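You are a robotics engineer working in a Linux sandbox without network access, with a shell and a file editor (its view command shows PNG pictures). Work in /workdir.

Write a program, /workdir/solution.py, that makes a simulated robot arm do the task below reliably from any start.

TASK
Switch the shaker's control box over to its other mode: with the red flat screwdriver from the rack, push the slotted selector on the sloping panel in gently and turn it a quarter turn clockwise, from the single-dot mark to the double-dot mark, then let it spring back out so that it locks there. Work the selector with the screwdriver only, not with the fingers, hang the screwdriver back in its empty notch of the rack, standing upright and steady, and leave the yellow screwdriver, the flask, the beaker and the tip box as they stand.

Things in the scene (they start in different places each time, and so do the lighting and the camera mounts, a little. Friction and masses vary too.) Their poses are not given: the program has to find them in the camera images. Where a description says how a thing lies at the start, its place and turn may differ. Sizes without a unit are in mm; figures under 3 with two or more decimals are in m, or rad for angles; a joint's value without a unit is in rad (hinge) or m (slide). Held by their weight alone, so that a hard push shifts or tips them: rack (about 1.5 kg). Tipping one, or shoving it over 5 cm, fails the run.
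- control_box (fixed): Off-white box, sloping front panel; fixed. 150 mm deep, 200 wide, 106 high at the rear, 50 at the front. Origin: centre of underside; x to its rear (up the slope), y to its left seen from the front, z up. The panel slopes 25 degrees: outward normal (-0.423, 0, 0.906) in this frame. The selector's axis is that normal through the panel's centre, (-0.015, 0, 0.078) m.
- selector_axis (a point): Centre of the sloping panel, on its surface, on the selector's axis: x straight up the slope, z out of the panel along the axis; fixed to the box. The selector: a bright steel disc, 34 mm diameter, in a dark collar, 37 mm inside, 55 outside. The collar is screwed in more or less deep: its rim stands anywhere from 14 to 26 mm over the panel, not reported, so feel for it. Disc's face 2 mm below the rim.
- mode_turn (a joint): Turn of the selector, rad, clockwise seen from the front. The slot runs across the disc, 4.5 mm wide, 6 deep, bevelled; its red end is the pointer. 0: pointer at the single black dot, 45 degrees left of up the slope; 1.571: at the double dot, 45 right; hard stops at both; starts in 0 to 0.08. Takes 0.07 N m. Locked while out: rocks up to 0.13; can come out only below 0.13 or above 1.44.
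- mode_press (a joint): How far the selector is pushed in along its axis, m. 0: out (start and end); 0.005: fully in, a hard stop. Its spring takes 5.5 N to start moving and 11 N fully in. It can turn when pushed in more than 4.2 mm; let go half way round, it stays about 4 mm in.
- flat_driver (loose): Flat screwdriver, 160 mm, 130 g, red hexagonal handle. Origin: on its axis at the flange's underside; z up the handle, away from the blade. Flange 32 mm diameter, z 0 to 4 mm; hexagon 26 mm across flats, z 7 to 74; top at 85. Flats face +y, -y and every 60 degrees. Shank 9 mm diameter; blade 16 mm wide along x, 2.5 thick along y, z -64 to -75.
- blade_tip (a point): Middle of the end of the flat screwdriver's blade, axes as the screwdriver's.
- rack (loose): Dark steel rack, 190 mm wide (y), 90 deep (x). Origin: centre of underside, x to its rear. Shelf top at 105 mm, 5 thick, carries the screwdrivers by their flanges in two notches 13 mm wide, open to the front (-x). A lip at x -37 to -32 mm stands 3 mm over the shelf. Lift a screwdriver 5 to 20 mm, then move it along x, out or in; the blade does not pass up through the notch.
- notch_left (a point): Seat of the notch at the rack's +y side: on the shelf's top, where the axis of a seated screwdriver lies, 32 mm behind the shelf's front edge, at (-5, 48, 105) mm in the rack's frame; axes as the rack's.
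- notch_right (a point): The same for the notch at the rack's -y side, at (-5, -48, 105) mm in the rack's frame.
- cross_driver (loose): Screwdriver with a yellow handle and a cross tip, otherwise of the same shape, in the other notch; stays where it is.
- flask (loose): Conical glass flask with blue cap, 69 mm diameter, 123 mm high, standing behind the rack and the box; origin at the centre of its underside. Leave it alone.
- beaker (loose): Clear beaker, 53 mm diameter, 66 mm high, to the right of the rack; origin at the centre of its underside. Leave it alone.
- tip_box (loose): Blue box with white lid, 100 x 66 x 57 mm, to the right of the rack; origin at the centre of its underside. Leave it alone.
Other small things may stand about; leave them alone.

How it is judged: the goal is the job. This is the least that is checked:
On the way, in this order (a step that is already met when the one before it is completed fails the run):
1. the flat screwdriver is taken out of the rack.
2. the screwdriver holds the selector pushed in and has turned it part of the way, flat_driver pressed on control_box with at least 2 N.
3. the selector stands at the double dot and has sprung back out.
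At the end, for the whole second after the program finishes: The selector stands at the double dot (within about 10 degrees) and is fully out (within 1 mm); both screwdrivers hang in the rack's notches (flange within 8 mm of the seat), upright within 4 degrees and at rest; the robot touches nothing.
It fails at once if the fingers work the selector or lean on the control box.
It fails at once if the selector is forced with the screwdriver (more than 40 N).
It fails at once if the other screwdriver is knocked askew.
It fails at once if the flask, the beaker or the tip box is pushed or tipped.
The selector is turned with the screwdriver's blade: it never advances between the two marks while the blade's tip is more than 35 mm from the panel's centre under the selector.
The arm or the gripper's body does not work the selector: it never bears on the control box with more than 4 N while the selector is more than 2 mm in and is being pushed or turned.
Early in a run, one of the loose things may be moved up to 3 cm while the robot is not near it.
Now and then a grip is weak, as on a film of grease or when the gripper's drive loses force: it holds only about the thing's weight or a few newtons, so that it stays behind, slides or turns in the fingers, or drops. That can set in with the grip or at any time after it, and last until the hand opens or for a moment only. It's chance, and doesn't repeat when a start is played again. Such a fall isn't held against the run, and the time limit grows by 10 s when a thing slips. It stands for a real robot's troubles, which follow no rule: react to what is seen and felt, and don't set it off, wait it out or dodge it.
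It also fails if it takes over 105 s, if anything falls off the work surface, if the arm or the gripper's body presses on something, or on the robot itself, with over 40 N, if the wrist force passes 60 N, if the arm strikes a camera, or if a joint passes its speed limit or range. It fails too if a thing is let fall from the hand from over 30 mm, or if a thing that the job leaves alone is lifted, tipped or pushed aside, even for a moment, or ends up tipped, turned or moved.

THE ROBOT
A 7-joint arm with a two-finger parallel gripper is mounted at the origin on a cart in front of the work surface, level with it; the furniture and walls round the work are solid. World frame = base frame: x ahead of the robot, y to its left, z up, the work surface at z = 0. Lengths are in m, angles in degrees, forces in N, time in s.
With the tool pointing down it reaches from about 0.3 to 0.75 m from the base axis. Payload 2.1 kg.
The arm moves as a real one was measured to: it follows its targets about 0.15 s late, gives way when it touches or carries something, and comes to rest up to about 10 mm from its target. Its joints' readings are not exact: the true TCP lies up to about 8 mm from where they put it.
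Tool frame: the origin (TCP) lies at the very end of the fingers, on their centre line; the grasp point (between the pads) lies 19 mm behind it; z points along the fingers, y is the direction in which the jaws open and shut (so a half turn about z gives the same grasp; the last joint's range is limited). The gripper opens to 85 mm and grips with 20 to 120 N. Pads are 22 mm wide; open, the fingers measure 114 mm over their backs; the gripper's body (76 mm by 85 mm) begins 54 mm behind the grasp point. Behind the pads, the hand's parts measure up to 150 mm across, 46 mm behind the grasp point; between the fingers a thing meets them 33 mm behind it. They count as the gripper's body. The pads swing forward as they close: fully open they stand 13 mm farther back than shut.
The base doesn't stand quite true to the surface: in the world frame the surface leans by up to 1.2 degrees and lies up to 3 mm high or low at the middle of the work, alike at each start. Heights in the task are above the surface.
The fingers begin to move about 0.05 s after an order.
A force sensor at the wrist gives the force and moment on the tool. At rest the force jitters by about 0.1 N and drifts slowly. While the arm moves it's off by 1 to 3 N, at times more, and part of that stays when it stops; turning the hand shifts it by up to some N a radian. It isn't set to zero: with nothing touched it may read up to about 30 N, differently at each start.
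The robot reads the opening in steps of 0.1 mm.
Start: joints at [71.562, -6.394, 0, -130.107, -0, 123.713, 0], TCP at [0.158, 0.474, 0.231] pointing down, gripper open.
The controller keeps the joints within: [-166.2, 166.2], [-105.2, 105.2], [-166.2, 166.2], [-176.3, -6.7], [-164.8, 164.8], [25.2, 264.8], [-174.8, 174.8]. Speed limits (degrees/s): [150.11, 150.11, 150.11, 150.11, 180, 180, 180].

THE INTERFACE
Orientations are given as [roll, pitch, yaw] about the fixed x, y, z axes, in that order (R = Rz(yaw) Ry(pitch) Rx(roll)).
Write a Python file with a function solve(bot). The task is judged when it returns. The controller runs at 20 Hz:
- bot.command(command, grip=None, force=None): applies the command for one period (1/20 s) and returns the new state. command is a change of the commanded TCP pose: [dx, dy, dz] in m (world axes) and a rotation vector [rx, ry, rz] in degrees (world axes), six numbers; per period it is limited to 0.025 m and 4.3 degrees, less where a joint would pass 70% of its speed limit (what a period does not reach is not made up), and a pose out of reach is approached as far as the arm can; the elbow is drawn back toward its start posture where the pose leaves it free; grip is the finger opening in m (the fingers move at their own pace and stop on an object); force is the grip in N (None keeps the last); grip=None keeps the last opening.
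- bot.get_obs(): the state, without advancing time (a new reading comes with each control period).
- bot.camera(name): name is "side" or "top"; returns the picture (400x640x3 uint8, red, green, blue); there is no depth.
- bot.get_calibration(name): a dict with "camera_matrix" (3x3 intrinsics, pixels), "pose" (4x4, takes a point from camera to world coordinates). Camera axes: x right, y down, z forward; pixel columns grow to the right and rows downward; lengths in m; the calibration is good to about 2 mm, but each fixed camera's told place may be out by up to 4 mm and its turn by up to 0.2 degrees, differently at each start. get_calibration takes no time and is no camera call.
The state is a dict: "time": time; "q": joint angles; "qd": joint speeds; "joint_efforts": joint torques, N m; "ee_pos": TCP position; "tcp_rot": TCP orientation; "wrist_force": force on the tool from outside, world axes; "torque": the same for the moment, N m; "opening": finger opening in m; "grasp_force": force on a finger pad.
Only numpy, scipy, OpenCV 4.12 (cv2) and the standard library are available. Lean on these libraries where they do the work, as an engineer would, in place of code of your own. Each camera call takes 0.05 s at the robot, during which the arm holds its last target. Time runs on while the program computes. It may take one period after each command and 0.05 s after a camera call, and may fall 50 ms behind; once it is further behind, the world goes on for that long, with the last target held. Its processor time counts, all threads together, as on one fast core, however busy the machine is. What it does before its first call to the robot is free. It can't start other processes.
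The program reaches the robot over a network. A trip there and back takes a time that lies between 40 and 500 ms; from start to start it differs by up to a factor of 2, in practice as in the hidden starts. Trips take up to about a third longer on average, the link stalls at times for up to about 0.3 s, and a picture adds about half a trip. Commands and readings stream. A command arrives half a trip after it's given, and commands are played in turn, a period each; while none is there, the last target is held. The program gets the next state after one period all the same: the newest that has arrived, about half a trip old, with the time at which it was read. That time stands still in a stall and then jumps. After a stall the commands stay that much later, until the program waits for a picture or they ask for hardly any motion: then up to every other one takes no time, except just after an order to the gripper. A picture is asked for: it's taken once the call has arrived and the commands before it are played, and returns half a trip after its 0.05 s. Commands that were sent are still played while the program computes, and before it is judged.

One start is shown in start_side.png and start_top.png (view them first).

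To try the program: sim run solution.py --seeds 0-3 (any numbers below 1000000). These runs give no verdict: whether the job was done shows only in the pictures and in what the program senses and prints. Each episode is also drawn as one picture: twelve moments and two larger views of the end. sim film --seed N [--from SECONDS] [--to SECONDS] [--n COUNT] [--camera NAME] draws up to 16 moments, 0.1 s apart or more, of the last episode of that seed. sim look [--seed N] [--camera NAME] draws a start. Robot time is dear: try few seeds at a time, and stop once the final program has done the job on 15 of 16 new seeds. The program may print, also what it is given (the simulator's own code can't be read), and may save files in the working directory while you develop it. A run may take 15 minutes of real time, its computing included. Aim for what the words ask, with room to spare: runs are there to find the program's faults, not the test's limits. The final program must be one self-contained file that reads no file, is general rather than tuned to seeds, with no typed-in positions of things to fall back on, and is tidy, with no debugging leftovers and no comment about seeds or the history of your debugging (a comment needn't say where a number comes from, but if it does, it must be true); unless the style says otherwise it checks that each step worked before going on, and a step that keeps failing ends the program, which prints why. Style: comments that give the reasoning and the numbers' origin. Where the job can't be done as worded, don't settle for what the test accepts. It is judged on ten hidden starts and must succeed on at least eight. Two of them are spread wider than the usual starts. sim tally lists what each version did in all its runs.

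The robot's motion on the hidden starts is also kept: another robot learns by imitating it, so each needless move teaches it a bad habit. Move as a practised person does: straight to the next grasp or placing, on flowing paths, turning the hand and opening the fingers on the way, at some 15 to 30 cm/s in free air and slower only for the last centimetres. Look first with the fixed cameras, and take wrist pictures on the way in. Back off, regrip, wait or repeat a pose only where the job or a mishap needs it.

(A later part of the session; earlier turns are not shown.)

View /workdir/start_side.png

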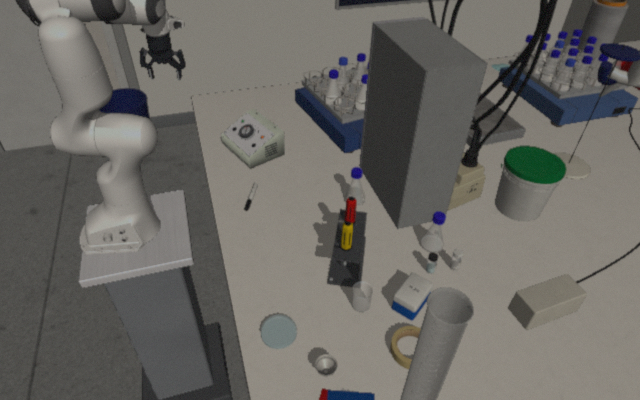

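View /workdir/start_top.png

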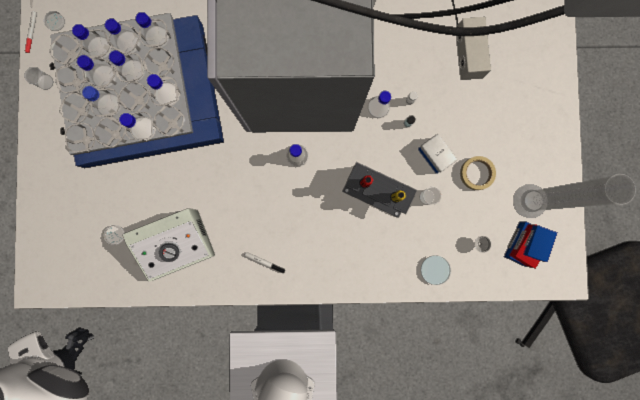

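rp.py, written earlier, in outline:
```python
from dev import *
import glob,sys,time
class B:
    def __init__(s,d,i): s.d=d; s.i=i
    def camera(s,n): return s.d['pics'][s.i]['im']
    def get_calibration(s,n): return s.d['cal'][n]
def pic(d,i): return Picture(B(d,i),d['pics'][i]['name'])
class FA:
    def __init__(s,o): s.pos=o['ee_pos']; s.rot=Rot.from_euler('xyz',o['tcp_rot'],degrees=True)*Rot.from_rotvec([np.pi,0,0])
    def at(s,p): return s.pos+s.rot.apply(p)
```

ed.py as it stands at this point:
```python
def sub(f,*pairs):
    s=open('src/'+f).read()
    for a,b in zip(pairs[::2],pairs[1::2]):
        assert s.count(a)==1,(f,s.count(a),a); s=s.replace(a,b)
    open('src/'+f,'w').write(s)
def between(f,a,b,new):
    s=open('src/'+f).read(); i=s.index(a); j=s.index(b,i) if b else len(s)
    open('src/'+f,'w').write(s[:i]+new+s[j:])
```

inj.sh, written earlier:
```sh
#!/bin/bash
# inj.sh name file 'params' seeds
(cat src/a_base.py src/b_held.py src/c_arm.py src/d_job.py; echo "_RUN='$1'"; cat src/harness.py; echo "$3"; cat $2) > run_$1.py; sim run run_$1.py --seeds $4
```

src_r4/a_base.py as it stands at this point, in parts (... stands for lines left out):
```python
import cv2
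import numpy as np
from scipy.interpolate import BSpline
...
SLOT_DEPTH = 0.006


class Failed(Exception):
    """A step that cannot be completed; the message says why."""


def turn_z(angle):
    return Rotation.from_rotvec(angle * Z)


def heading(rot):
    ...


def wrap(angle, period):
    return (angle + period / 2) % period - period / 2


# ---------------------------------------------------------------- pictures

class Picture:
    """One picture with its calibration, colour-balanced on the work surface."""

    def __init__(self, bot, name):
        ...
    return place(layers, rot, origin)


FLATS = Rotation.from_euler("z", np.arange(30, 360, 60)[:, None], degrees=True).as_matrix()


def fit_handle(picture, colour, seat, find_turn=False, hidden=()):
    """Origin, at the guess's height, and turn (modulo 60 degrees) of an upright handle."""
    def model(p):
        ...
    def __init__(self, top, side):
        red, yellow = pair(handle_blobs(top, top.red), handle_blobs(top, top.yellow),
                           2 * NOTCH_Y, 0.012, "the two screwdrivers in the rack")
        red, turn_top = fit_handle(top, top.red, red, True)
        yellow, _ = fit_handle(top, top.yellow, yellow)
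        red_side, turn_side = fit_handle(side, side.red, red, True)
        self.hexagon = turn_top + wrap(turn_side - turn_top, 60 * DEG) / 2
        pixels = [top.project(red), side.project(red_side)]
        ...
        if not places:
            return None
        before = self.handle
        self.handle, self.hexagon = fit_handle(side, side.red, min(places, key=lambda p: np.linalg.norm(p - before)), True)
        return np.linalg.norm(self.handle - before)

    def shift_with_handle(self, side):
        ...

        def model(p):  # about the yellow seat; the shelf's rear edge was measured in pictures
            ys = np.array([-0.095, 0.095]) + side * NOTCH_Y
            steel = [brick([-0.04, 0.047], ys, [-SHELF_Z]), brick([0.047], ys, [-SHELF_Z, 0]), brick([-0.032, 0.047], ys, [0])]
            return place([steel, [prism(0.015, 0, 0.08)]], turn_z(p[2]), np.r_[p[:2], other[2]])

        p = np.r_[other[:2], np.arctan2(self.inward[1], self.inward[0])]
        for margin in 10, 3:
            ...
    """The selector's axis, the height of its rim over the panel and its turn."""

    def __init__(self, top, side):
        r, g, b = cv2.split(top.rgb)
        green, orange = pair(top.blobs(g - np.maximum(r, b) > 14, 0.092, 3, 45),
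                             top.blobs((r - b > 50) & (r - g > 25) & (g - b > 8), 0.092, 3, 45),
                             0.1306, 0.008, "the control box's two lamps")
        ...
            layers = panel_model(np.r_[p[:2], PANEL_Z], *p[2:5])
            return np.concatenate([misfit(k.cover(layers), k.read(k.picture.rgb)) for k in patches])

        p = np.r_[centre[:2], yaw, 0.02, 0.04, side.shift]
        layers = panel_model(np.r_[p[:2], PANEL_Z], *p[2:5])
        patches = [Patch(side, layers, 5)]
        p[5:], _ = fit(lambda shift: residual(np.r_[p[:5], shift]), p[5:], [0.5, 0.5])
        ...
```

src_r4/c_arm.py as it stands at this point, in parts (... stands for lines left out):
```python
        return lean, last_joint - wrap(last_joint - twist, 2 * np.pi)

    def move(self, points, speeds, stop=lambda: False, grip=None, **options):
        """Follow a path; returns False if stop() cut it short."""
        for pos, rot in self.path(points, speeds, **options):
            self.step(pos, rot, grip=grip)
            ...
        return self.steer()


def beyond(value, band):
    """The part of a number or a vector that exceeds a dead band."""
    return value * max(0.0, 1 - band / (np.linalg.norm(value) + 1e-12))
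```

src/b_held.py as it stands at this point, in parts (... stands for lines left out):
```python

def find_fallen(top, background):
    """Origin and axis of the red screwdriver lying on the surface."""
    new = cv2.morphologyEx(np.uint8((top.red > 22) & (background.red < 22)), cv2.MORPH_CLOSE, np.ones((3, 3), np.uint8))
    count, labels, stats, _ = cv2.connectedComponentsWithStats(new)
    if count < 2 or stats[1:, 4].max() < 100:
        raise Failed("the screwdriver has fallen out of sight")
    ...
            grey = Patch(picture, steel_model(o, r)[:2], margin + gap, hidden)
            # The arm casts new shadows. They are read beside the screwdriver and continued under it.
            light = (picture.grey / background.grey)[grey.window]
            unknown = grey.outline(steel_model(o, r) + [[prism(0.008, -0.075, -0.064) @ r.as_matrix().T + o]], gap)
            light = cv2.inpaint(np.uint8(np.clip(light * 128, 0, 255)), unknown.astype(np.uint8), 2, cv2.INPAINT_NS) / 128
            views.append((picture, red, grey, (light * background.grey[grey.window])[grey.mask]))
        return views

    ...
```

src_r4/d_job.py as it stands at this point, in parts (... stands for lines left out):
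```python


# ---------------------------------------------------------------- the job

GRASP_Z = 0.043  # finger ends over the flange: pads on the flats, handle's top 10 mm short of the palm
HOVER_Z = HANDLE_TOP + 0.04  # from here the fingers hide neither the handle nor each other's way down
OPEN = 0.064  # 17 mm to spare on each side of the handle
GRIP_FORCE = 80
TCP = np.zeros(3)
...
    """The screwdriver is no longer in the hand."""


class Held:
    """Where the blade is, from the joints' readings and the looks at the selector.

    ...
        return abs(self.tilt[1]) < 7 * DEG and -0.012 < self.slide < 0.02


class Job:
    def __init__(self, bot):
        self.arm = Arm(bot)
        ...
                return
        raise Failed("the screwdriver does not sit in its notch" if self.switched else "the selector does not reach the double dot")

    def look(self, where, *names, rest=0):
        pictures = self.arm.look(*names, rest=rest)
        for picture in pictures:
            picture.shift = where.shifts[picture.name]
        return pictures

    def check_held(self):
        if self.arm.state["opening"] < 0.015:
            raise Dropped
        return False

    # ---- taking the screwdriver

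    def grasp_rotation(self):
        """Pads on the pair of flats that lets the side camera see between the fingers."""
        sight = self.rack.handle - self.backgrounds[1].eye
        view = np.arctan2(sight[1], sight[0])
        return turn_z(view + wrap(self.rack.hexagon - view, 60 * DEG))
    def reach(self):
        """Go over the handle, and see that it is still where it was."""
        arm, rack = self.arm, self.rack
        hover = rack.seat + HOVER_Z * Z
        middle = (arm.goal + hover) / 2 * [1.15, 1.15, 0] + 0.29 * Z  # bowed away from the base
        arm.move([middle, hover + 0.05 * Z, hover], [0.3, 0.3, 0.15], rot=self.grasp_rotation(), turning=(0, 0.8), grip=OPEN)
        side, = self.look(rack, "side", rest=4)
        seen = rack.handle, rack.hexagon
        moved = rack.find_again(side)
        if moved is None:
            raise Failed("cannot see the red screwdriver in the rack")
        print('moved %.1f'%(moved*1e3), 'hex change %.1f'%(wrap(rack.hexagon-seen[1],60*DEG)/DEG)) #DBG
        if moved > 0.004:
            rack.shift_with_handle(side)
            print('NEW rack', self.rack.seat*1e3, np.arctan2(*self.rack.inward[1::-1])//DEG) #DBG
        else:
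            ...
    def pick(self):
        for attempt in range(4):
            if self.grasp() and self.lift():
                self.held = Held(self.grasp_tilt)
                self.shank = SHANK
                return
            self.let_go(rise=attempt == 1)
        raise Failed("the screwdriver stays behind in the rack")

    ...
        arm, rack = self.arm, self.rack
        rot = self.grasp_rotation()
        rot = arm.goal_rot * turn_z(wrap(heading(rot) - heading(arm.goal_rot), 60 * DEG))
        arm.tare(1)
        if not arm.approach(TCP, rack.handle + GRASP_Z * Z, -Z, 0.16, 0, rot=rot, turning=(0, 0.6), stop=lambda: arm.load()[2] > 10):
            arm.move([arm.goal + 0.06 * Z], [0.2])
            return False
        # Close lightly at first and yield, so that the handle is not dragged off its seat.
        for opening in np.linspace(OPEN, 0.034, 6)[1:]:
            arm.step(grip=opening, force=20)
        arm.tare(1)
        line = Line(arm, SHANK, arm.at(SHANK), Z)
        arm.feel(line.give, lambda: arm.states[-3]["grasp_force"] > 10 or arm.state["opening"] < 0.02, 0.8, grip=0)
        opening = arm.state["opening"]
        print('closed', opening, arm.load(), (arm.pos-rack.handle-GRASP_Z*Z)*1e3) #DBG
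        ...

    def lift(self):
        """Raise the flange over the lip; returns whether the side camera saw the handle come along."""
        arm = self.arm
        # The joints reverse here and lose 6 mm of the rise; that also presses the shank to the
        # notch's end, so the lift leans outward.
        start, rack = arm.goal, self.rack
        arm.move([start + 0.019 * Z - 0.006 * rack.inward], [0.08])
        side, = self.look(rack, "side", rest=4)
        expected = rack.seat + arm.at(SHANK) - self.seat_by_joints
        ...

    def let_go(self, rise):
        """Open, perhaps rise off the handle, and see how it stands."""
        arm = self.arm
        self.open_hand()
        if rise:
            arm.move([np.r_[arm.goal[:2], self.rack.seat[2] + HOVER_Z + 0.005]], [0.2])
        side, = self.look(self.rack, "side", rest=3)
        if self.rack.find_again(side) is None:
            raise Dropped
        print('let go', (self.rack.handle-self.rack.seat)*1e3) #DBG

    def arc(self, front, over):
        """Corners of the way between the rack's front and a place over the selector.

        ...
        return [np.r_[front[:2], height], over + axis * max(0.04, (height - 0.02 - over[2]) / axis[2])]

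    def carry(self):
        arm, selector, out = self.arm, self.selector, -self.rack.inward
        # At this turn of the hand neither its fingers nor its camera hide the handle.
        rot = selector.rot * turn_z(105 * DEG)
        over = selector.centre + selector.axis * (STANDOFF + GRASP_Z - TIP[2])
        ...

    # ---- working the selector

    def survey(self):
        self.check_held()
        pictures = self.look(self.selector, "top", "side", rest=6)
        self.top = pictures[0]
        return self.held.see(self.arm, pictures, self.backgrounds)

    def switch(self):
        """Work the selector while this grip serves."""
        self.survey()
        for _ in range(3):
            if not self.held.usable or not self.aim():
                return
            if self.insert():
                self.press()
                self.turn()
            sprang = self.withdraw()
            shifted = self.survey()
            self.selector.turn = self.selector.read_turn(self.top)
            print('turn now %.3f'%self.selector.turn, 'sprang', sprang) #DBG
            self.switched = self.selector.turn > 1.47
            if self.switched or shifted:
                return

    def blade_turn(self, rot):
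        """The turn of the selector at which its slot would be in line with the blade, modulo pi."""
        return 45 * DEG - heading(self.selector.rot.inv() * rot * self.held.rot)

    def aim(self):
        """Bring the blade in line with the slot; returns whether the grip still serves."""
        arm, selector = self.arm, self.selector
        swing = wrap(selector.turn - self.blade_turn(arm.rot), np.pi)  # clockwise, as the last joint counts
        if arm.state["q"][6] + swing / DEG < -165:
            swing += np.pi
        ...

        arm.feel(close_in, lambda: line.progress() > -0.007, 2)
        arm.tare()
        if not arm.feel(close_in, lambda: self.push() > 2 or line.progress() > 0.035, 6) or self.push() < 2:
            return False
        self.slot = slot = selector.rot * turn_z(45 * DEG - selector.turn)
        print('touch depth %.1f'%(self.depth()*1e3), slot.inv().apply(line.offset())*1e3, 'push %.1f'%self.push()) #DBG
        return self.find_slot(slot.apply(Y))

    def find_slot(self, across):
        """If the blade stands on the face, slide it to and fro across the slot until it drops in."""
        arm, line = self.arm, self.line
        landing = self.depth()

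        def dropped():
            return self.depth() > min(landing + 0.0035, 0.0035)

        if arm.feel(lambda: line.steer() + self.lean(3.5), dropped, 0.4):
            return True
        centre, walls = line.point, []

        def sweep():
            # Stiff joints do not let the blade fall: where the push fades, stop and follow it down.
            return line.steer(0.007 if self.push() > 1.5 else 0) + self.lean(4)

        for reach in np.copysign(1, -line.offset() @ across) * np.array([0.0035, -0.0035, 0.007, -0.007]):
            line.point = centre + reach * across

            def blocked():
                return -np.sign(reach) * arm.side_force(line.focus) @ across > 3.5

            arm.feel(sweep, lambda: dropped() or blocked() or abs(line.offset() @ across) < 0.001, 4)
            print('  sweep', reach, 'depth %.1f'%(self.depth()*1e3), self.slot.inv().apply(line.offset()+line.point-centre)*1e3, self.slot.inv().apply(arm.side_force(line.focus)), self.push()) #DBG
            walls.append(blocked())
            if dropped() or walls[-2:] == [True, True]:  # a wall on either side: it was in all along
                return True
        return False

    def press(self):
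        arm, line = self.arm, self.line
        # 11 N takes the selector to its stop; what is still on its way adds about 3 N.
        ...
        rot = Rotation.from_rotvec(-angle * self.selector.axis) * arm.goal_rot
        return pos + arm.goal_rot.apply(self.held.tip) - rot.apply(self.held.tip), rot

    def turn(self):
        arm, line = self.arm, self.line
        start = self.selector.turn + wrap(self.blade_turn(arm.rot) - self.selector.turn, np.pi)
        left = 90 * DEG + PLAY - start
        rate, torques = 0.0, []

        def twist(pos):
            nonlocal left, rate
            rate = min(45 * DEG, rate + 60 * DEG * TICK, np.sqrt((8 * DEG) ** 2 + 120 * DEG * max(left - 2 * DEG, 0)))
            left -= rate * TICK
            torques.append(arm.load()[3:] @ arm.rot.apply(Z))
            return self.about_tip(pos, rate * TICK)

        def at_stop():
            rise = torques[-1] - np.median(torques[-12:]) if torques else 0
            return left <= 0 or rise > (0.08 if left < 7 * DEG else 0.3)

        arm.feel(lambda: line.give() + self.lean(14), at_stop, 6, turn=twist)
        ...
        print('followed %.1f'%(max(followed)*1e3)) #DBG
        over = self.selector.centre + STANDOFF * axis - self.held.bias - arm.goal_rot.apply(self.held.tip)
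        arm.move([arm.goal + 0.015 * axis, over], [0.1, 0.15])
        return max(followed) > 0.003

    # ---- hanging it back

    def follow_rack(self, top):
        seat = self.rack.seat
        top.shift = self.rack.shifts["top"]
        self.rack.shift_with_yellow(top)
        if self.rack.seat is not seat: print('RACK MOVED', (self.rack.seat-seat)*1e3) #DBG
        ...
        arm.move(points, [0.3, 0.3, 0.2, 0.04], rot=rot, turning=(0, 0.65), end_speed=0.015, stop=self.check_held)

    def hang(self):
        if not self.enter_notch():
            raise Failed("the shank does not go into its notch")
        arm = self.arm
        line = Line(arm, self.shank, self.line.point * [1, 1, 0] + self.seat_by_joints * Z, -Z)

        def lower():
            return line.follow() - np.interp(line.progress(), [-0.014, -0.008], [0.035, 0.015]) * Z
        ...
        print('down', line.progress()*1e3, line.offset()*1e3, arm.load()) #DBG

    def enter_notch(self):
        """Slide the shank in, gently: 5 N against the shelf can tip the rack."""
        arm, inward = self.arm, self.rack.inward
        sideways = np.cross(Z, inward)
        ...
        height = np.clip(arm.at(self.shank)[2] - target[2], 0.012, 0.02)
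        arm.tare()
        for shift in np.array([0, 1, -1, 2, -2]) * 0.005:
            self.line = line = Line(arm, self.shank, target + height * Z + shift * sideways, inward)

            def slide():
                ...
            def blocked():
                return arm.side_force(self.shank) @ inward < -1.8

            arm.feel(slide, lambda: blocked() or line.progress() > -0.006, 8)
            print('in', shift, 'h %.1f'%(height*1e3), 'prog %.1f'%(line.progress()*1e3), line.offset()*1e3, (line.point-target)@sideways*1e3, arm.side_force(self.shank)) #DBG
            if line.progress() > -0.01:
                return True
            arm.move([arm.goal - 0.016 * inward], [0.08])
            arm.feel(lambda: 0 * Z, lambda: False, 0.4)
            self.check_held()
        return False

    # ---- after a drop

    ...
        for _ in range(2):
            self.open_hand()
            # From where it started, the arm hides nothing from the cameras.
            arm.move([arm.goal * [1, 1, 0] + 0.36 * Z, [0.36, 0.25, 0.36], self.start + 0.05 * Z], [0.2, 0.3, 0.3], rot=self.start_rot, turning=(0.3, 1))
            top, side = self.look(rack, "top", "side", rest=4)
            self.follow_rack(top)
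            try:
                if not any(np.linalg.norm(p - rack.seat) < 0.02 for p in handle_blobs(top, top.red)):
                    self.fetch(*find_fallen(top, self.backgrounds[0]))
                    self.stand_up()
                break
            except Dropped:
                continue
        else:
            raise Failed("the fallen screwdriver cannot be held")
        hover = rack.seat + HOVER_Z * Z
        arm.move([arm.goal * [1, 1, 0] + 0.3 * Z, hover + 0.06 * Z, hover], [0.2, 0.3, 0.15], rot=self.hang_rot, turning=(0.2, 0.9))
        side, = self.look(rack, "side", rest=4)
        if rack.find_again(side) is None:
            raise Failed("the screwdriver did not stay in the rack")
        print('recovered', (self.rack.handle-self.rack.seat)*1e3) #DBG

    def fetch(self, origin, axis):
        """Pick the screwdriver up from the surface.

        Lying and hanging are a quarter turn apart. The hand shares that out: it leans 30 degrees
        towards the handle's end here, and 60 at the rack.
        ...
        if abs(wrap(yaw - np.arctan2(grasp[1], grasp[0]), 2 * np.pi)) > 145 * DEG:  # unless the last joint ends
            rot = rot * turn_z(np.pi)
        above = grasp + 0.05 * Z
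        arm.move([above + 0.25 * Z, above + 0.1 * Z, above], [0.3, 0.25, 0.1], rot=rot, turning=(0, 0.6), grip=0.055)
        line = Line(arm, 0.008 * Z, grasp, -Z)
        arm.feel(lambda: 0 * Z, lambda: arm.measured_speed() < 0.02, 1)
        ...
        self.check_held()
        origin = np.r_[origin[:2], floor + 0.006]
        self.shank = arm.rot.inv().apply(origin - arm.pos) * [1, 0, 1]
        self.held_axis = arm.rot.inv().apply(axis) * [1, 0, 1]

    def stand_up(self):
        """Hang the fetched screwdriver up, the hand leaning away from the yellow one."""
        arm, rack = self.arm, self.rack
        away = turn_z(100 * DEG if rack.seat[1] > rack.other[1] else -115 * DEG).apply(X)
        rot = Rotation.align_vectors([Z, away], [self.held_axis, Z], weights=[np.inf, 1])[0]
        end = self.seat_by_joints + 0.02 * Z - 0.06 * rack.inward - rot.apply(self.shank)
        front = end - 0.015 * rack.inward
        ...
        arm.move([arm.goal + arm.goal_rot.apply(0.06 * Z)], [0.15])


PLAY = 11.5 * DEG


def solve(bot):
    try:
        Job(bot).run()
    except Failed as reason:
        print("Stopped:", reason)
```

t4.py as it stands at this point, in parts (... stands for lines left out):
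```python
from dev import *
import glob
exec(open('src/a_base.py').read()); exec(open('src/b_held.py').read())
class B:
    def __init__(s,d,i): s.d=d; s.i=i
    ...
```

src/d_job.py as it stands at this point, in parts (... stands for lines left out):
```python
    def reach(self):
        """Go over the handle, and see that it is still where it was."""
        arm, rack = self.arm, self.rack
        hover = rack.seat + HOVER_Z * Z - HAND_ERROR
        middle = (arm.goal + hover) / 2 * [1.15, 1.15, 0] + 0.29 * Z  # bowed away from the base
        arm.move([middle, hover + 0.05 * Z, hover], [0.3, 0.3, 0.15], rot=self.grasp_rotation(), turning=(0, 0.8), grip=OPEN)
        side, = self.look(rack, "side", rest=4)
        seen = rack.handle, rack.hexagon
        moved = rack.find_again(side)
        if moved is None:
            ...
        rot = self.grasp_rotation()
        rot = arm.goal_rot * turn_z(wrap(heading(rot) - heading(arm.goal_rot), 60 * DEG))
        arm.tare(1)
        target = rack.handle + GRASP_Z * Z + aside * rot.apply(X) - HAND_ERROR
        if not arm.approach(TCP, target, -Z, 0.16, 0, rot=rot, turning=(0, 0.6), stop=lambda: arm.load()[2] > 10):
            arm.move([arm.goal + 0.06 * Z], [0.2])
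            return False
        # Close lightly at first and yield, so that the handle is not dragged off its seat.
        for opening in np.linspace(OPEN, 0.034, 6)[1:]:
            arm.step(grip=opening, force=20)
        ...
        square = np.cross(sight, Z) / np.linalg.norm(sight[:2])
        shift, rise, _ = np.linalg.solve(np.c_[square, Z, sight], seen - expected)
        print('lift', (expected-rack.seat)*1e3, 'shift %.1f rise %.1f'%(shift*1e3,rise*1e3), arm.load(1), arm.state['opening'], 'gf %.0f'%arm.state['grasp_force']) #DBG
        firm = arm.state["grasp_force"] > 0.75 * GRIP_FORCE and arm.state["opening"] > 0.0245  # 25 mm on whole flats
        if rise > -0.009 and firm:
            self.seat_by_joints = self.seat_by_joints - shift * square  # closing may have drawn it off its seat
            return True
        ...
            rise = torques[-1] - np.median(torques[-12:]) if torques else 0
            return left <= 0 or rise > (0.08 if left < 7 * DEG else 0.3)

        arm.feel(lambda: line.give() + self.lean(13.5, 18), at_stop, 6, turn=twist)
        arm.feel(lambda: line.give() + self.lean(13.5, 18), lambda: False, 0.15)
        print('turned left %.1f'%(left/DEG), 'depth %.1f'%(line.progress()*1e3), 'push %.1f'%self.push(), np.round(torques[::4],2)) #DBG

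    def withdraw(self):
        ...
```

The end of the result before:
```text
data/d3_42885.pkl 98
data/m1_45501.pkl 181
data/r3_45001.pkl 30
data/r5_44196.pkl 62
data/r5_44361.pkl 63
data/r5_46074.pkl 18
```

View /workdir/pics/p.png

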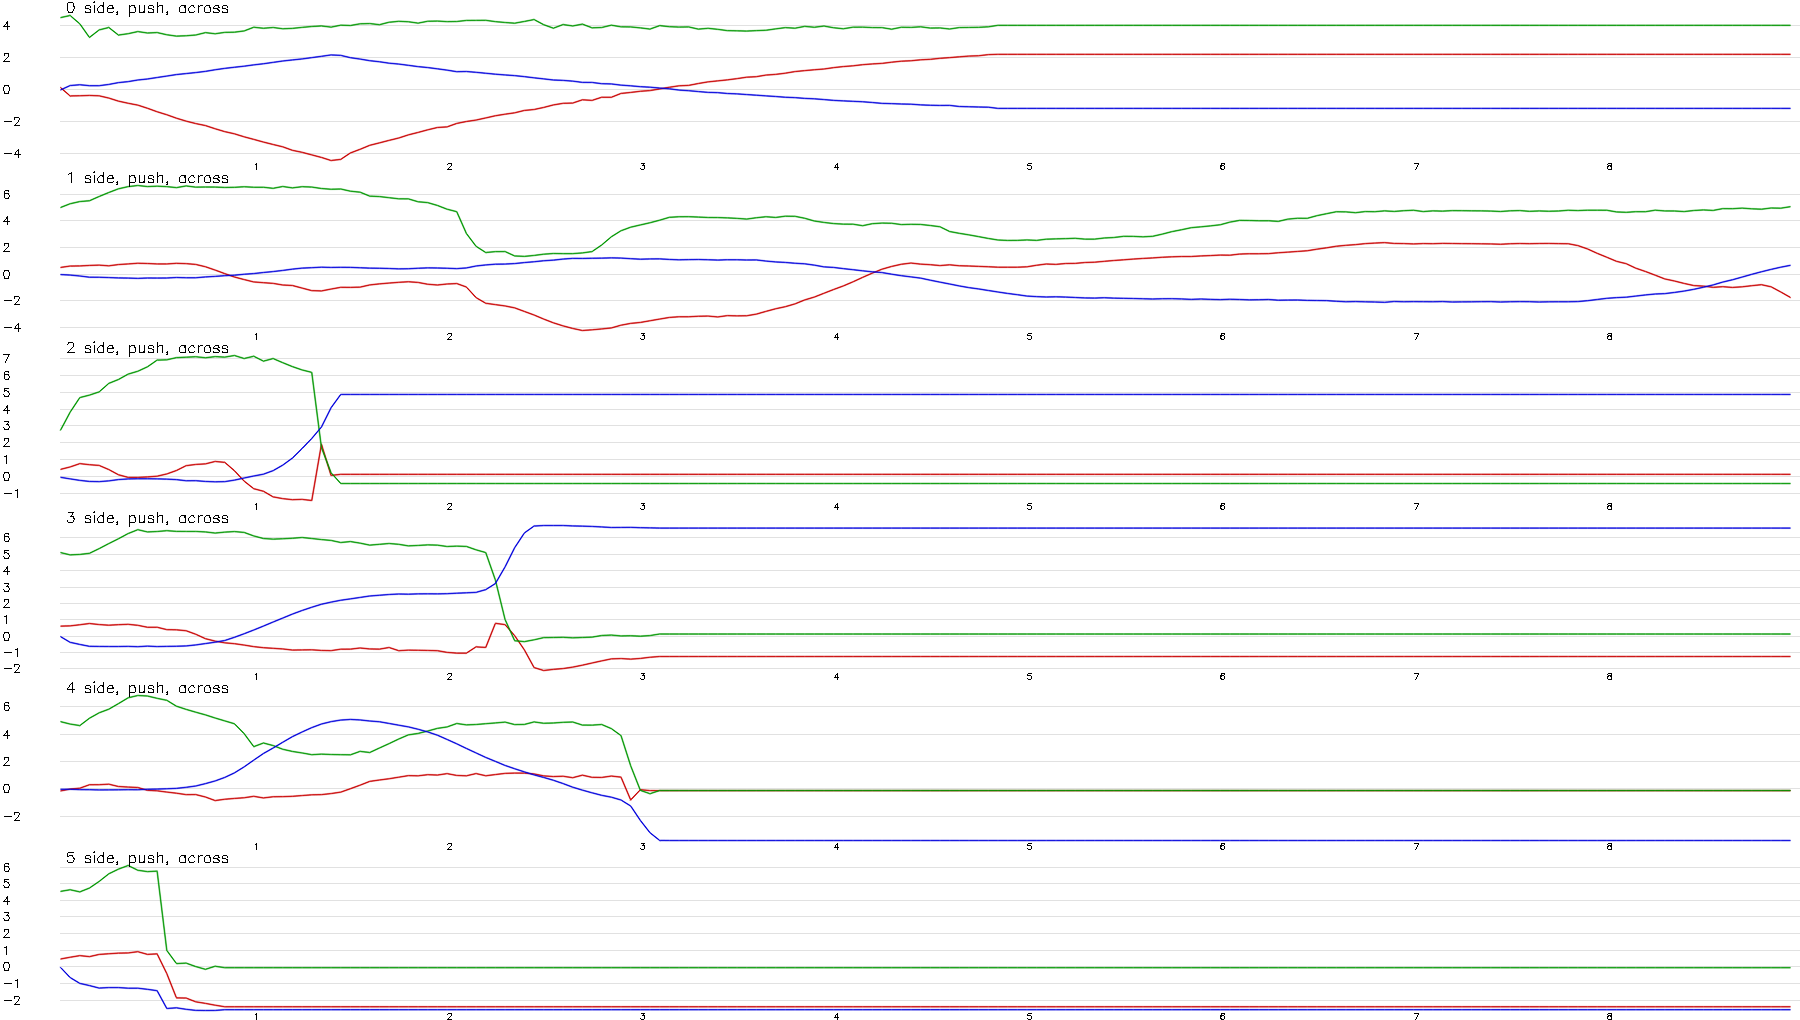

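```bash
cd /workdir; cat > t13.py <<'EOF'
from rp import *
o=[]
for f in sorted(glob.glob('data/[rdm][1-5]_*.pkl')):
    if f[5:7]=='r1': continue
    d=pickle.load(open(f,'rb')); s=Selector(pic(d,0),pic(d,1)); r=Rack(pic(d,0),pic(d,1)); c=(r.seat+r.other)/2; q=np.array([l['q'] for l in d['log']])
    o.append([*(s.centre[:2]*1e3),np.hypot(*s.centre[:2])*1e3,s.yaw/DEG,(s.yaw-np.arctan2(s.centre[1],s.centre[0]))/DEG,*(c[:2]*1e3),np.arctan2(*r.inward[1::-1])/DEG,q[:,3].min(),q[:,1].min(),q[:,6].min(),q[:,6].max()])
o=np.array(o); np.set_printoptions(precision=0,suppress=True,linewidth=200); print(o[np.argsort(o[:,2])]); print(o.min(0),o.max(0),sep='\n')
EOF
OMP_NUM_THREADS=1 python3 t13.py
```

```text
[[ 407.  141.  431.    9.  -10.  482. -302.   25. -174.  -71. -115.    0.]
 [ 412.  140.  435.  -27.  -46.  567. -138.   11. -162.  -43.  -79.   12.]
 [ 391.  204.  441.  -11.  -38.  475. -155.   22. -165.  -61. -120.  116.]
 [ 425.  201.  470.   21.   -4.  495. -119.   -5. -171.  -52. -105.    0.]
 [ 458.  125.  475.  -14.  -29.  561. -155.   14. -164.  -42.  -67.   43.]
 [ 438.  186.  475.   17.   -6.  445.  -75.   26. -169.  -58. -115.    0.]
 [ 469.   96.  479.    3.   -9.  519. -257.  -27. -168.  -48. -146.    0.]
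 [ 456.  157.  482.   -4.  -23.  379. -184.  -19. -165.  -52. -126.    0.]
 [ 424.  241.  488.   15.  -15.  590. -190.   26. -167.  -54. -139.    0.]
 [ 487.   53.  490.   -7.  -13.  519. -201.   -6. -166.  -43. -107.    6.]
 [ 416.  263.  492.    7.  -25.  530. -108.  -17. -163.  -47.  -93.   37.]
 [ 421.  266.  498.  -12.  -44.  433. -119.  -11. -145.  -30. -132.    0.]
 [ 489.  106.  501.  -13.  -26.  446. -227.  -12. -161.  -42.  -75.   97.]
 [ 424.  268.  502.   23.  -10.  524. -314.   -0. -145.  -38. -122.    0.]
 [ 503.   86.  511.   12.    2.  426. -247.  -10. -165.  -50. -133.   96.]
 [ 491.  142.  511.   17.    1.  566. -123.    1. -165.  -39. -106.   99.]
 [ 460.  231.  515.  -13.  -39.  471.  -81.  -17. -156.  -44. -121.   70.]
 [ 471.  214.  517.    5.  -20.  410. -205.  -22. -162.  -46. -126.    0.]
 [ 492.  161.  517.  -22.  -41.  525. -183.   -0. -157.  -42. -123.  132.]
 [ 499.  145.  520.  -24.  -41.  550. -155.   36. -151.  -37.  -95.  134.]
 [ 506.  128.  522.   12.   -2.  551. -168.   -9. -163.  -37. -102.    0.]
 [ 484.  206.  526.   18.   -5.  463. -141.  -33. -162.  -41. -156.    0.]
 [ 515.  130.  531.  -25.  -39.  370. -266.   -0. -158.  -46.  -79.   71.]
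 [ 458.  286.  540.    8.  -24.  508. -159.   -0. -156.  -48. -113.   47.]
 [ 543.   30.  543.    5.    2.  488. -204.   12. -160.  -33. -112.    0.]
 [ 493.  233.  545.   11.  -14.  473.  -67.    0. -158.  -44. -133.    0.]
 [ 480.  262.  548.    2.  -26.  415. -256.  -43. -157.  -41. -115.    0.]
 [ 532.  134.  549.  -12.  -26.  488. -151.   -6. -154.  -32.  -67.  110.]
 [ 541.  130.  556.   -4.  -17.  404. -283.  -13. -157.  -41. -129.    0.]
 [ 565.   52.  568.  -12.  -18.  473. -342.   -1. -155.  -37. -117.  141.]
 [ 516.  238.  568.  -26.  -51.  603. -159.    8. -140.  -20.  -60.   85.]
 [ 506.  294.  585.    6.  -24.  624. -289.  -14. -152.  -30. -117.    0.]
 [ 560.  170.  585.   31.   15.  513. -254.   22. -151.  -31. -138.   77.]
 [ 524.  316.  612.   -8.  -39.  467.  -67.   27. -152.  -34.  -57.   70.]
 [ 542.  340.  640.   14.  -18.  463. -276.   26. -152.  -37. -114.    0.]]
[ 391.   30.  431.  -27.  -51.  370. -342.  -43. -174.  -71. -156.    0.]
[ 565.  340.  640.   31.   15.  624.  -67.   36. -140.  -20.  -57.  141.]
```

```bash
cd /workdir; cat > e5.py <<'EOF'
from ed import *
between('a_base.py','import cv2','class Failed','''"""Switch the shaker's control box to its other mode with the red flat screwdriver.

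The fixed cameras find the rack and the selector. The screwdriver is gripped on two flats and
carried over the selector, where the cameras show how its blade lies in the hand; that also takes
out the joints' error. The blade is set into the slot, pushed in and turned by feel. A picture
confirms the pointer, the screwdriver is hung back by feel, and a last picture confirms that too.

Lengths are in m, angles in rad and forces in N, unless a comment says otherwise.
"""
import cv2
import numpy as np
from scipy.interpolate import BSpline
from scipy.optimize import least_squares
from scipy.spatial.transform import Rotation

cv2.setNumThreads(1)  # all threads' time is charged to the robot's clock

X, Y, Z = np.eye(3)
DEG = np.pi / 180
TICK = 0.05  # s, the controller's period

# From the task's description.
SHELF_Z = 0.105
NOTCH_Y = 0.048
PANEL_Z = 0.078
SLOPE = 25 * DEG
HANDLE_TOP = 0.085
TIP = np.array([0, 0, -0.075])  # in the screwdriver's frame
FLATS = Rotation.from_euler("z", np.arange(30, 360, 60)[:, None], degrees=True).as_matrix()  # x out of each flat

# The grip. Points are in the hand's frame: origin at the fingers' ends, z up the arm.
GRASP_Z = 0.043  # fingers' ends over the flange: pads on the flats, handle's top 10 mm short of the palm
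HOVER_Z = HANDLE_TOP + 0.04  # from here the fingers do not hide the handle from the side camera
OPEN = 0.064  # 17 mm to spare on each side of the handle's corners
GRIP_FORCE = 80  # ample for the 11 N push and the 0.07 N m turn
TCP = np.zeros(3)
PADS = np.array([0, 0, 0.017])  # middle of the pads' hold on the handle
SHANK = -GRASP_Z * Z  # where the shank meets the shelf
STANDOFF = 0.075  # tip over the panel for a look: both cameras then see it clear of the collar

# Measured on this robot.
UP = np.array([0, 0.021, 1])  # the surface's normal: screwdrivers taken from the rack lean 1.2 degrees to +y
HAND_ERROR = np.array([-0.003, 0.003, 0])  # true hand less its readings at the rack, the mean of pictured grips
PLAY = 11.5 * DEG  # how far the blade stands past the slot's line when the selector meets its stop


''')
sub('a_base.py','''FLATS = Rotation.from_euler("z", np.arange(30, 360, 60)[:, None], degrees=True).as_matrix()


def fit_handle''','def fit_handle',
'''    """A step that cannot be completed; the message says why."""
''','''    """A step that cannot be completed; the message says why."""


class Dropped(Exception):
    """The screwdriver is no longer in the hand."""
''',
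'''    return (angle + period / 2) % period - period / 2
''','''    return (angle + period / 2) % period - period / 2


def beyond(value, band):
    """The part of a number or a vector that exceeds a dead band."""
    return value * max(0.0, 1 - band / (np.linalg.norm(value) + 1e-12))
''',
'''        self.handle, self.hexagon = fit_handle(side, side.red, min(places, key=lambda p: np.linalg.norm(p - before)), True)
''','''        nearest = min(places, key=lambda p: np.linalg.norm(p - before))
        self.handle, self.hexagon = fit_handle(side, side.red, nearest, find_turn=True)
''',
'fit_handle(top, top.red, red, True)','fit_handle(top, top.red, red, find_turn=True)',
'fit_handle(side, side.red, red, True)','fit_handle(side, side.red, red, find_turn=True)',
'''            steel = [brick([-0.04, 0.047], ys, [-SHELF_Z]), brick([0.047], ys, [-SHELF_Z, 0]), brick([-0.032, 0.047], ys, [0])]
''','''            steel = [brick([-0.04, 0.047], ys, [-SHELF_Z]), brick([0.047], ys, [-SHELF_Z, 0]),
                     brick([-0.032, 0.047], ys, [0])]
''',
'''        r, g, b = cv2.split(top.rgb)
        green, orange''','''        # The panel's green and orange lamps, 131 mm apart, give a first guess of its place and heading.
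        r, g, b = cv2.split(top.rgb)
        green, orange''',
'''        p = np.r_[centre[:2], yaw, 0.02, 0.04, side.shift]
''','''        # Unknowns: x, y, heading, rim, turn, and the side camera's own error here, which is fitted first.
        p = np.r_[centre[:2], yaw, 0.02, 0.04, side.shift]
''')
between('c_arm.py','\n\ndef beyond','','')
sub('b_held.py','''    new = cv2.morphologyEx(np.uint8((top.red > 22) & (background.red < 22)), cv2.MORPH_CLOSE, np.ones((3, 3), np.uint8))
''','''    new = np.uint8((top.red > 22) & (background.red < 22))
    new = cv2.morphologyEx(new, cv2.MORPH_CLOSE, np.ones((3, 3), np.uint8))
''',
'''            unknown = grey.outline(steel_model(o, r) + [[prism(0.008, -0.075, -0.064) @ r.as_matrix().T + o]], gap)
            light = cv2.inpaint(np.uint8(np.clip(light * 128, 0, 255)), unknown.astype(np.uint8), 2, cv2.INPAINT_NS) / 128
''','''            unknown = np.uint8(grey.outline(steel_model(o, r) + place([[prism(0.008, -0.075, -0.064)]], r, o), gap))
            light = cv2.inpaint(np.uint8(np.clip(light * 128, 0, 255)), unknown, 2, cv2.INPAINT_NS) / 128
''')
# Held goes with the pictures of the held screwdriver
s=open('src/d_job.py').read(); i=s.index('class Held:'); j=s.index('class Job:')
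open('src/b_held.py','a').write('\n\n'+s[i:j].rstrip()+'\n')
open('src/d_job.py','w').write('\n\n# ---------------------------------------------------------------- the job\n\n'+s[j:])
between('d_job.py','class Job:','    def look(self, where','''class Job:
    def __init__(self, bot):
        self.arm = Arm(bot)
        self.start, self.start_rot = self.arm.pos, self.arm.rot
        self.backgrounds = self.arm.look("top", "side")
        self.top = self.backgrounds[0]  # the latest picture from above
        self.rack = Rack(*self.backgrounds)
        self.selector = Selector(*self.backgrounds)
        self.switched = False
        # Each grip renews these: the hand's pose at the seat, and how the screwdriver lies in the hand.
        self.seat_by_joints, self.hang_rot = self.rack.seat - HAND_ERROR, self.grasp_rotation()
        self.shank, self.grasp_tilt, self.held = SHANK, 0.0, None
        self.line = None  # the selector's axis, while the blade is on it
        print('rack', self.rack.seat*1e3, np.arctan2(*self.rack.inward[1::-1])//DEG, 'left' if self.rack.seat[1]>self.rack.other[1] else 'right', 'box', self.selector.centre*1e3, self.selector.yaw//DEG, 'rim %.1f turn %.2f'%(self.selector.rim*1e3, self.selector.turn)) #DBG

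    def run(self):
        """One round does the job. The rack also serves to renew a grip that has slipped."""
        self.reach()
        for _ in range(4):
            try:
                self.pick()
                if not self.switched:
                    self.carry()
                    self.switch()
                    self.bring_back()
                self.hang()
                self.let_go(rise=self.switched)
            except Dropped:
                print("The screwdriver slipped out of the hand.")
                self.recover()
            if self.switched and self.rack.seated:
                return
        raise Failed("the screwdriver does not sit in its notch" if self.switched
                     else "the selector does not reach the double dot")

''')
sub('d_job.py',
'''    def check_held(self):
        if self.arm.state["opening"] < 0.015:
            raise Dropped
        return False
''','''    def check_held(self):
        if self.arm.state["opening"] < 0.015:
            raise Dropped

    @property
    def firm(self):
        """Whether the pads press with their full force, and lie on whole flats: then they read 25 mm."""
        state = self.arm.state
        return state["grasp_force"] > 0.75 * GRIP_FORCE and 0.0245 < state["opening"] < 0.027
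''',
'''        arm.move([middle, hover + 0.05 * Z, hover], [0.3, 0.3, 0.15], rot=self.grasp_rotation(), turning=(0, 0.8), grip=OPEN)
''','''        arm.move([middle, hover + 0.05 * Z, hover], [0.3, 0.3, 0.15], rot=self.hang_rot, turning=(0, 0.8), grip=OPEN)
''',
'''        if moved > 0.004:
''','''        if moved > 0.004:  # a side picture alone is good to 3 mm
''',
'''                self.held = Held(self.grasp_tilt)
                self.shank = SHANK
                return
''','''                self.shank, self.held = SHANK, Held(self.grasp_tilt)
                return
            print("The grip is not sound; gripping again.")
''',
'''        arm.tare(1)
        target = rack.handle + GRASP_Z * Z + aside * rot.apply(X) - HAND_ERROR
        if not arm.approach(TCP, target, -Z, 0.16, 0, rot=rot, turning=(0, 0.6), stop=lambda: arm.load()[2] > 10):
''','''        target = rack.handle + GRASP_Z * Z + aside * rot.apply(X) - HAND_ERROR
        arm.tare(1)
        # Motion alone reads as 3 N or so; 10 N is a finger on the handle's top.
        if not arm.approach(TCP, target, -Z, 0.16, 0, rot=rot, turning=(0, 0.6), stop=lambda: arm.load()[2] > 10):
''',
'''        arm = self.arm
        # The joints reverse here''','''        arm, rack, start = self.arm, self.rack, self.arm.goal
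        # The joints reverse here''',
'''and lose 6 mm of the rise; that also presses the shank to the
        # notch's end, so the lift leans outward.
        start, rack = arm.goal, self.rack
''','''and lose about 4 mm of the rise; that also presses the shank to
        # the notch's end, so the lift leans outward.
''',
'''        firm = arm.state["grasp_force"] > 0.75 * GRIP_FORCE and arm.state["opening"] > 0.0245  # 25 mm on whole flats
        if rise > -0.009 and firm:''','''        if rise > -0.009 and self.firm:  # left behind, it would be 15 mm lower than expected''',
'''        side, = self.look(self.rack, "side", rest=3)
        if self.rack.find_again(side) is None:
            raise Dropped
        self.rack.settle_in_notch(side)
''','''        if not self.see_handle():
            raise Dropped
''',
'''    def arc(self, front, over):''','''    def see_handle(self):
        """Look how the released screwdriver stands in its notch; returns whether it is there."""
        side, = self.look(self.rack, "side", rest=3)
        if self.rack.find_again(side) is None:
            return False
        self.rack.settle_in_notch(side)
        return True

    def arc(self, front, over):''',
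'''        arm, selector, out = self.arm, self.selector, -self.rack.inward
''','''        """Out of the notch and on, in one sweep, to the place for a look over the selector."""
        arm, selector, out = self.arm, self.selector, -self.rack.inward
''',
'''    def survey(self):
''','''    def survey(self):
        """Look at the screwdriver over the selector; returns whether it has shifted in the hand."""
''')
between('d_job.py','    def switch(self):','    def blade_turn','''    def switch(self):
        """Work the selector while this grip serves."""
        selector = self.selector
        self.survey()
        for _ in range(2):
            if not self.aim():
                return
            if self.insert():
                self.press()
                self.turn()
            sprang = self.withdraw()
            if not sprang:  # the handle may have twisted between the pads
                self.held.misfits *= 0.05
            shifted = self.survey()
            selector.turn = selector.read_turn(self.top)
            print('turn now %.3f'%self.selector.turn, 'sprang', sprang) #DBG
            # It comes out past 1.44 only, and the picture reads the turn to about 0.04.
            self.switched = selector.turn > (1.4 if sprang else 1.5)
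            if self.switched:
                return
            print(f"The selector stands at {selector.turn / DEG:.0f} degrees only; trying again.")
            if shifted or not self.firm:
                return

''')
between('d_job.py','    def find_slot','    def press(self)','''    def find_slot(self, across):
        """If the blade stands on the face, slide it to and fro across the slot until it drops in."""
        arm, line = self.arm, self.line
        centre, landing = line.point, self.depth()

        def in_slot():
            # The slot is 6 mm deep. Depth can be misjudged, but a wall cannot: on the face,
            # friction holds the blade back with only a fifth of the push.
            wall = abs(arm.side_force(line.focus) @ across) > 1 + 0.35 * max(self.push(), 4)
            return wall or self.depth() > min(landing + 0.0035, 0.0035)

        def sweep():
            # Stiff joints do not let the blade fall: where the push fades, stop and follow it down.
            return line.steer(0.007 if self.push() > 1.5 else 0) + self.lean(4, 4)

        if arm.feel(lambda: line.steer() + self.lean(3.5, 3.5), in_slot, 0.4):
            return True
        for reach in np.copysign(1, -line.offset() @ across) * np.array([0.0035, -0.0035, 0.007, -0.007]):
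            line.point = centre + reach * across
            arm.feel(sweep, lambda: in_slot() or abs(line.offset() @ across) < 0.001, 3)
            print('  sweep', reach, 'depth %.1f'%(self.depth()*1e3), self.slot.inv().apply(line.offset()+line.point-centre)*1e3, self.slot.inv().apply(arm.side_force(line.focus)), self.push()) #DBG
            if in_slot():
                return True
        return False

''')
sub('d_job.py','''        self.slot = slot = selector.rot * turn_z(45 * DEG - selector.turn)
''','''        slot = selector.rot * turn_z(45 * DEG - selector.turn)
        self.slot = slot #DBG
''',
'''        if not arm.feel(close_in, lambda: self.push() > 2 or line.progress() > 0.035, 6) or self.push() < 2:
            return False
''','''        arm.feel(close_in, lambda: self.push() > 2 or line.progress() > 0.035, 6)
        if self.push() <= 2:
            return False
''',
'''    def turn(self):
        arm, line''','''    def turn(self):
        """Turn until the blade's angle, or a rise of the moment, says that the selector is at its stop."""
        arm, line''',
'''            rate = min(45 * DEG, rate''','''            # Up to 45 degrees/s, and down to 8 for the last 2 degrees before the hard stop.
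            rate = min(45 * DEG, rate''',
'''        def at_stop():
''','''        def at_stop():
            # The sensor's zero wanders as the hand turns, so only a quick rise counts.
''',
'''        arm.feel(lambda: line.give() + self.lean(13.5, 18), at_stop, 6, turn=twist)
        arm.feel(lambda: line.give() + self.lean(13.5, 18), lambda: False, 0.15)
''','''        def hold_in():  # over the spring's 11 N by more than the sensor's error
            return line.give() + self.lean(13.5, 18)

        arm.feel(hold_in, at_stop, 6, turn=twist)
        arm.feel(hold_in, lambda: False, 0.15)  # the arm is this far behind its target
''',
'''        return max(followed) > 0.003
''','''        return max(followed) > 0.003  # its stroke is 5 mm, and 1 mm if it is caught between the marks
''',
'''    def follow_rack(self, top):
''','''    def follow_rack(self, top):
        """The rack may have been moved while the arm was away."""
''',
'''        if not self.enter_notch():
            raise Failed("the shank does not go into its notch")
        arm = self.arm
        line = Line(arm, self.shank, self.line.point * [1, 1, 0] + self.seat_by_joints * Z, -Z)
''','''        """Into the notch, and down until the shelf takes the weight."""
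        arm = self.arm
        line = Line(arm, self.shank, np.r_[self.enter_notch()[:2], self.seat_by_joints[2]], -Z)
''',
'''        """Slide the shank in, gently: 5 N against the shelf can tip the rack."""''',
'''        """Slide the shank in, gently: 5 N against the shelf can tip the rack. Returns the way's end."""''',
'self.line = line = Line(arm, self.shank, target','line = Line(arm, self.shank, target',
'''            arm.feel(slide, lambda: blocked() or line.progress() > -0.006, 8)
''','''            # The arm's lag, and the joints reversing for the way down, add the last 6 mm.
            arm.feel(slide, lambda: blocked() or line.progress() > -0.006, 8)
''',
'''            if line.progress() > -0.01:
                return True
''','''            if line.progress() > -0.01:
                return line.point
''',
'''            self.check_held()
        return False

    # ---- after''','''            self.check_held()
        raise Failed("the shank does not go into its notch")

    # ---- after''',
'''            arm.move([arm.goal * [1, 1, 0] + 0.36 * Z, [0.36, 0.25, 0.36], self.start + 0.05 * Z], [0.2, 0.3, 0.3], rot=self.start_rot, turning=(0.3, 1))
            top, side = self.look(rack, "top", "side", rest=4)
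''','''            points = [np.r_[arm.goal[:2], 0.36], bowed(arm.goal, self.start, 0.36), self.start + 0.05 * Z]
            arm.move(points, [0.2, 0.3, 0.3], rot=self.start_rot, turning=(0.3, 1))
            top, = self.look(rack, "top", rest=4)
''',
'''                    self.fetch(*find_fallen(top, self.backgrounds[0]))
                    self.stand_up()
''','''                    self.stand_up(self.fetch(*find_fallen(top, self.backgrounds[0])))
''',
'''        hover = rack.seat + HOVER_Z * Z
        arm.move([arm.goal * [1, 1, 0] + 0.3 * Z, hover + 0.06 * Z, hover], [0.2, 0.3, 0.15], rot=self.hang_rot, turning=(0.2, 0.9))
        side, = self.look(rack, "side", rest=4)
        if rack.find_again(side) is None:
''','''        hover = rack.seat + HOVER_Z * Z - HAND_ERROR
        points = [np.r_[arm.goal[:2], 0.3], bowed(arm.goal, hover, 0.3), hover + 0.06 * Z, hover]
        arm.move(points, [0.2, 0.3, 0.3, 0.15], rot=self.hang_rot, turning=(0.2, 0.9))
        if not self.see_handle():
''',
'''        middle = (arm.goal + hover) / 2 * [1.15, 1.15, 0] + 0.29 * Z  # bowed away from the base
        arm.move([middle, hover + 0.05 * Z, hover], [0.3, 0.3, 0.15], rot''','''        points = [bowed(arm.goal, hover, 0.29), hover + 0.05 * Z, hover]
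        arm.move(points, [0.3, 0.3, 0.15], rot''',
'''class Job:''','''def bowed(start, end, height):
    """A corner for the way between two places that takes the hand round the base, not past it."""
    middle = (start + end)[:2] / 2
    return np.r_[middle * (1 + 0.6 * (np.linalg.norm(end - start)) ** 2 / 1.5), height]


class Job:''',
'''        """Pick the screwdriver up from the surface.
''','''        """Pick the screwdriver up from the surface; returns its axis in the hand's frame.
''',
'''        self.held_axis = arm.rot.inv().apply(axis) * [1, 0, 1]

    def stand_up(self):''','''        return arm.rot.inv().apply(axis) * [1, 0, 1]

    def stand_up(self, axis):''',
'[self.held_axis, Z]','[axis, Z]',
'''        arm.move([above + 0.25 * Z, above + 0.1 * Z, above], [0.3, 0.25, 0.1], rot=rot, turning=(0, 0.6), grip=0.055)''',
'''        points = [above + 0.25 * Z, above + 0.1 * Z, above]
        arm.move(points, [0.3, 0.25, 0.1], rot=rot, turning=(0, 0.6), grip=0.055)''',
'''PLAY = 11.5 * DEG


def solve(bot):
    try:
        Job(bot).run()
    except Failed as reason:
        print("Stopped:", reason)
''','''def solve(bot):
    try:
        job = Job(bot)
        job.run()
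    except Failed as reason:
        print("Stopped:", reason)
    else:
        off = np.linalg.norm(job.rack.handle - job.rack.seat)
        print(f"Done: selector at {job.selector.turn / DEG:.0f} degrees, screwdriver {off * 1000:.1f} mm from its seat.")
''')
sub('d_job.py','''    middle = (start + end)[:2] / 2
    return np.r_[middle * (1 + 0.6 * (np.linalg.norm(end - start)) ** 2 / 1.5), height]
''','''    middle = (start + end)[:2] / 2
    radius = (np.linalg.norm(start[:2]) + np.linalg.norm(end[:2])) / 2
    return np.r_[middle * radius / np.linalg.norm(middle), height]
''','''        arm.move([arm.goal + 0.1''' if False else 'class Job:','class Job:')
sub('c_arm.py','''returns False if stop() cut it short."""''','''returns False if stop(), asked each period, cut it short."""''')
EOF
cp -r src src_r5; python3 e5.py; cat src/a_base.py src/b_held.py src/c_arm.py src/d_job.py | grep -v '#DBG$' > /tmp/s.py; python3 -m py_compile /tmp/s.py; awk 'length>120{print FNR": "length}' /tmp/s.py; python3 -m pyflakes /tmp/s.py 2>&1 | head
cat > inj_near.py <<'EOF'
_si=Selector.__init__
def si(s,top,side):
    _si(s,top,side); s.centre=np.array([0.365,0.07,0.078]); s.yaw=8*DEG; s.rot=panel_rotation(s.yaw); s.axis=s.rot.apply(Z)
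Selector.__init__=si
def sw(s):
    a=s.arm
    def rep(n): print(n,'err',(a.pos-a.goal)*1e3,'%.1f'%((a.rot*a.goal_rot.inv()).magnitude()/DEG),'axis %.1f'%(np.arccos(a.rot.apply(Z)@s.selector.axis)/DEG),a.state['q'].round())
    s.survey(); rep('survey'); s.aim(); rep('aim')
    s.push=lambda: max(0,(s.line.progress()-0.006)*1500)
    s.insert(); rep('insert'); s.press(); rep('press'); print(s.line.offset()*1e3); s.turn(); rep('turn'); print(s.line.offset()*1e3); s.withdraw(); s.survey(); rep('out'); s.switched=True
Job.switch=sw
_h=Job.hang
def h(s):
    s.seat_by_joints=s.seat_by_joints+0.007*np.cross(Z,s.rack.inward); Job.hang=_h; _h(s)
Job.hang=h
EOF
./inj.sh n1 inj_near.py "" 28-28
```

```text
1051: 123
1301: 121
seed 28: ran (39.43 s, 0.44 s of it while the program computed)
  peaks (forces smoothed over 0.04 s; joint_speed as a share of its limit): {'wrist_N': 9.8, 'joint_speed': 0.62}
  printed:
    rack [ 441.77 -232.69  105.8 ] 25.0 left box [365.  70.  78.] 8.0 rim 15.9 turn 0.08
    moved 0.3 hex change 1.3
    closed 0.025802000000000002 [-0.8   0.29 -0.46 -0.    0.04 -0.  ] [ 4.13 -5.11  0.24]
    lift [ 2.21 -1.78 14.64] shift 0.4 rise -3.5 [-1.03  1.51 -0.88  0.38  0.19 -0.01] 0.025004000000000002 gf 78
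      look tilt [-0.2   1.05] spin [    0. 14367. 10823.] slide 9.3 scan 0.8 shifted False innov [ 0.08 -1.5   5.  ] tip [  -2.36   -0.49 -112.42] bias [-0.18  0.38  3.93]
    survey err [  1.14 -19.52   2.83] 2.8 axis 2.2 [ -34.  -95.   39. -176.   53.  100. -143.]
    swing 63.1 q7 -143
      look tilt [0.91 0.34] spin [    0. 14367. 10823.] slide 9.4 scan 1.1 shifted False innov [0.53 3.49 0.19] tip [  -4.84    0.25 -112.74] bias [-0.6   4.02  4.55]
    swing 1.8 q7 -86
    aim err [ -0.01 -15.99   2.37] 1.9 axis 1.9 [ -40. -100.   40. -176.   59.   93.  -86.]
    touch depth 7.8 [ 1.53 -0.82  0.  ] push 2.7
    insert err [ 11.81 -10.39  16.26] 2.8 axis 2.4 [ -44. -102.   66. -176.   84.   91.  -85.]
    pressed 9.9 depth 12.6 [ 1.32 -0.46  0.  ] [0.04 0.01 0.02]
    press err [ 11.3  -10.38  16.77] 2.9 axis 2.5 [ -44. -102.   67. -176.   85.   91.  -85.]
    [1.1  0.66 0.55]
    turned left -0.2 depth 18.1 push 18.2 [-0.01 -0.   -0.   -0.   -0.   -0.01 -0.02 -0.04 -0.05 -0.08 -0.1  -0.11 -0.14 -0.15 -0.17]
    turn err [ 21.78 -11.3   13.17] 3.1 axis 1.5 [ -47. -103.   69. -176.   88.   91.    4.]
    [ 9.72 -2.61  4.32]
    followed 6.5
    RESYNC [-27.06  12.18 -16.34] 1.9977610413311404
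      look tilt [-0.17  0.83] spin [    0. 14367. 10823.] slide 9.0 scan 1.1 shifted False innov [-0.4  -1.19 -0.26] tip [  -4.69   -0.1  -112.63] bias [-1.19  3.88  3.92]
    out err [0. 0. 0.] 0.0 axis 1.3 [ -54. -104.   47. -172.   70.   86.   -1.]
    in 0.0 h 18.0 prog -35.0 [-0.18  0.38 -0.17] 0.0 [-2.07 -0.73 -0.  ]
    in 0.005 h 18.0 prog -32.6 [-0.67  1.39 -0.19] 4.999999999999991 [-2.26 -1.15 -0.  ]
    in -0.005 h 18.0 prog -4.9 [ 0.52 -1.07 -0.16] -4.999999999999991 [-0.34  0.02 -0.  ]
    down -1.4018490048993415 [5.11 3.82 0.  ] [ 0.2  -0.49  2.94 -0.07  0.03 -0.  ]
    let go [2.63 1.18 0.  ]
    Done: selector at 5 degrees, screwdriver 2.9 mm from its seat.
    WEAK from 6.1 to 37.7 min 0.0 median 0.0
    qmin [ -63. -104.  -40. -176.  -11.   86. -143.] qmax [  72.    2.   69. -130.   88.  136.    6.]
    key 43380
seed 28 drawn, picture: /workdir/pics/film_62_28.png
1 run
```

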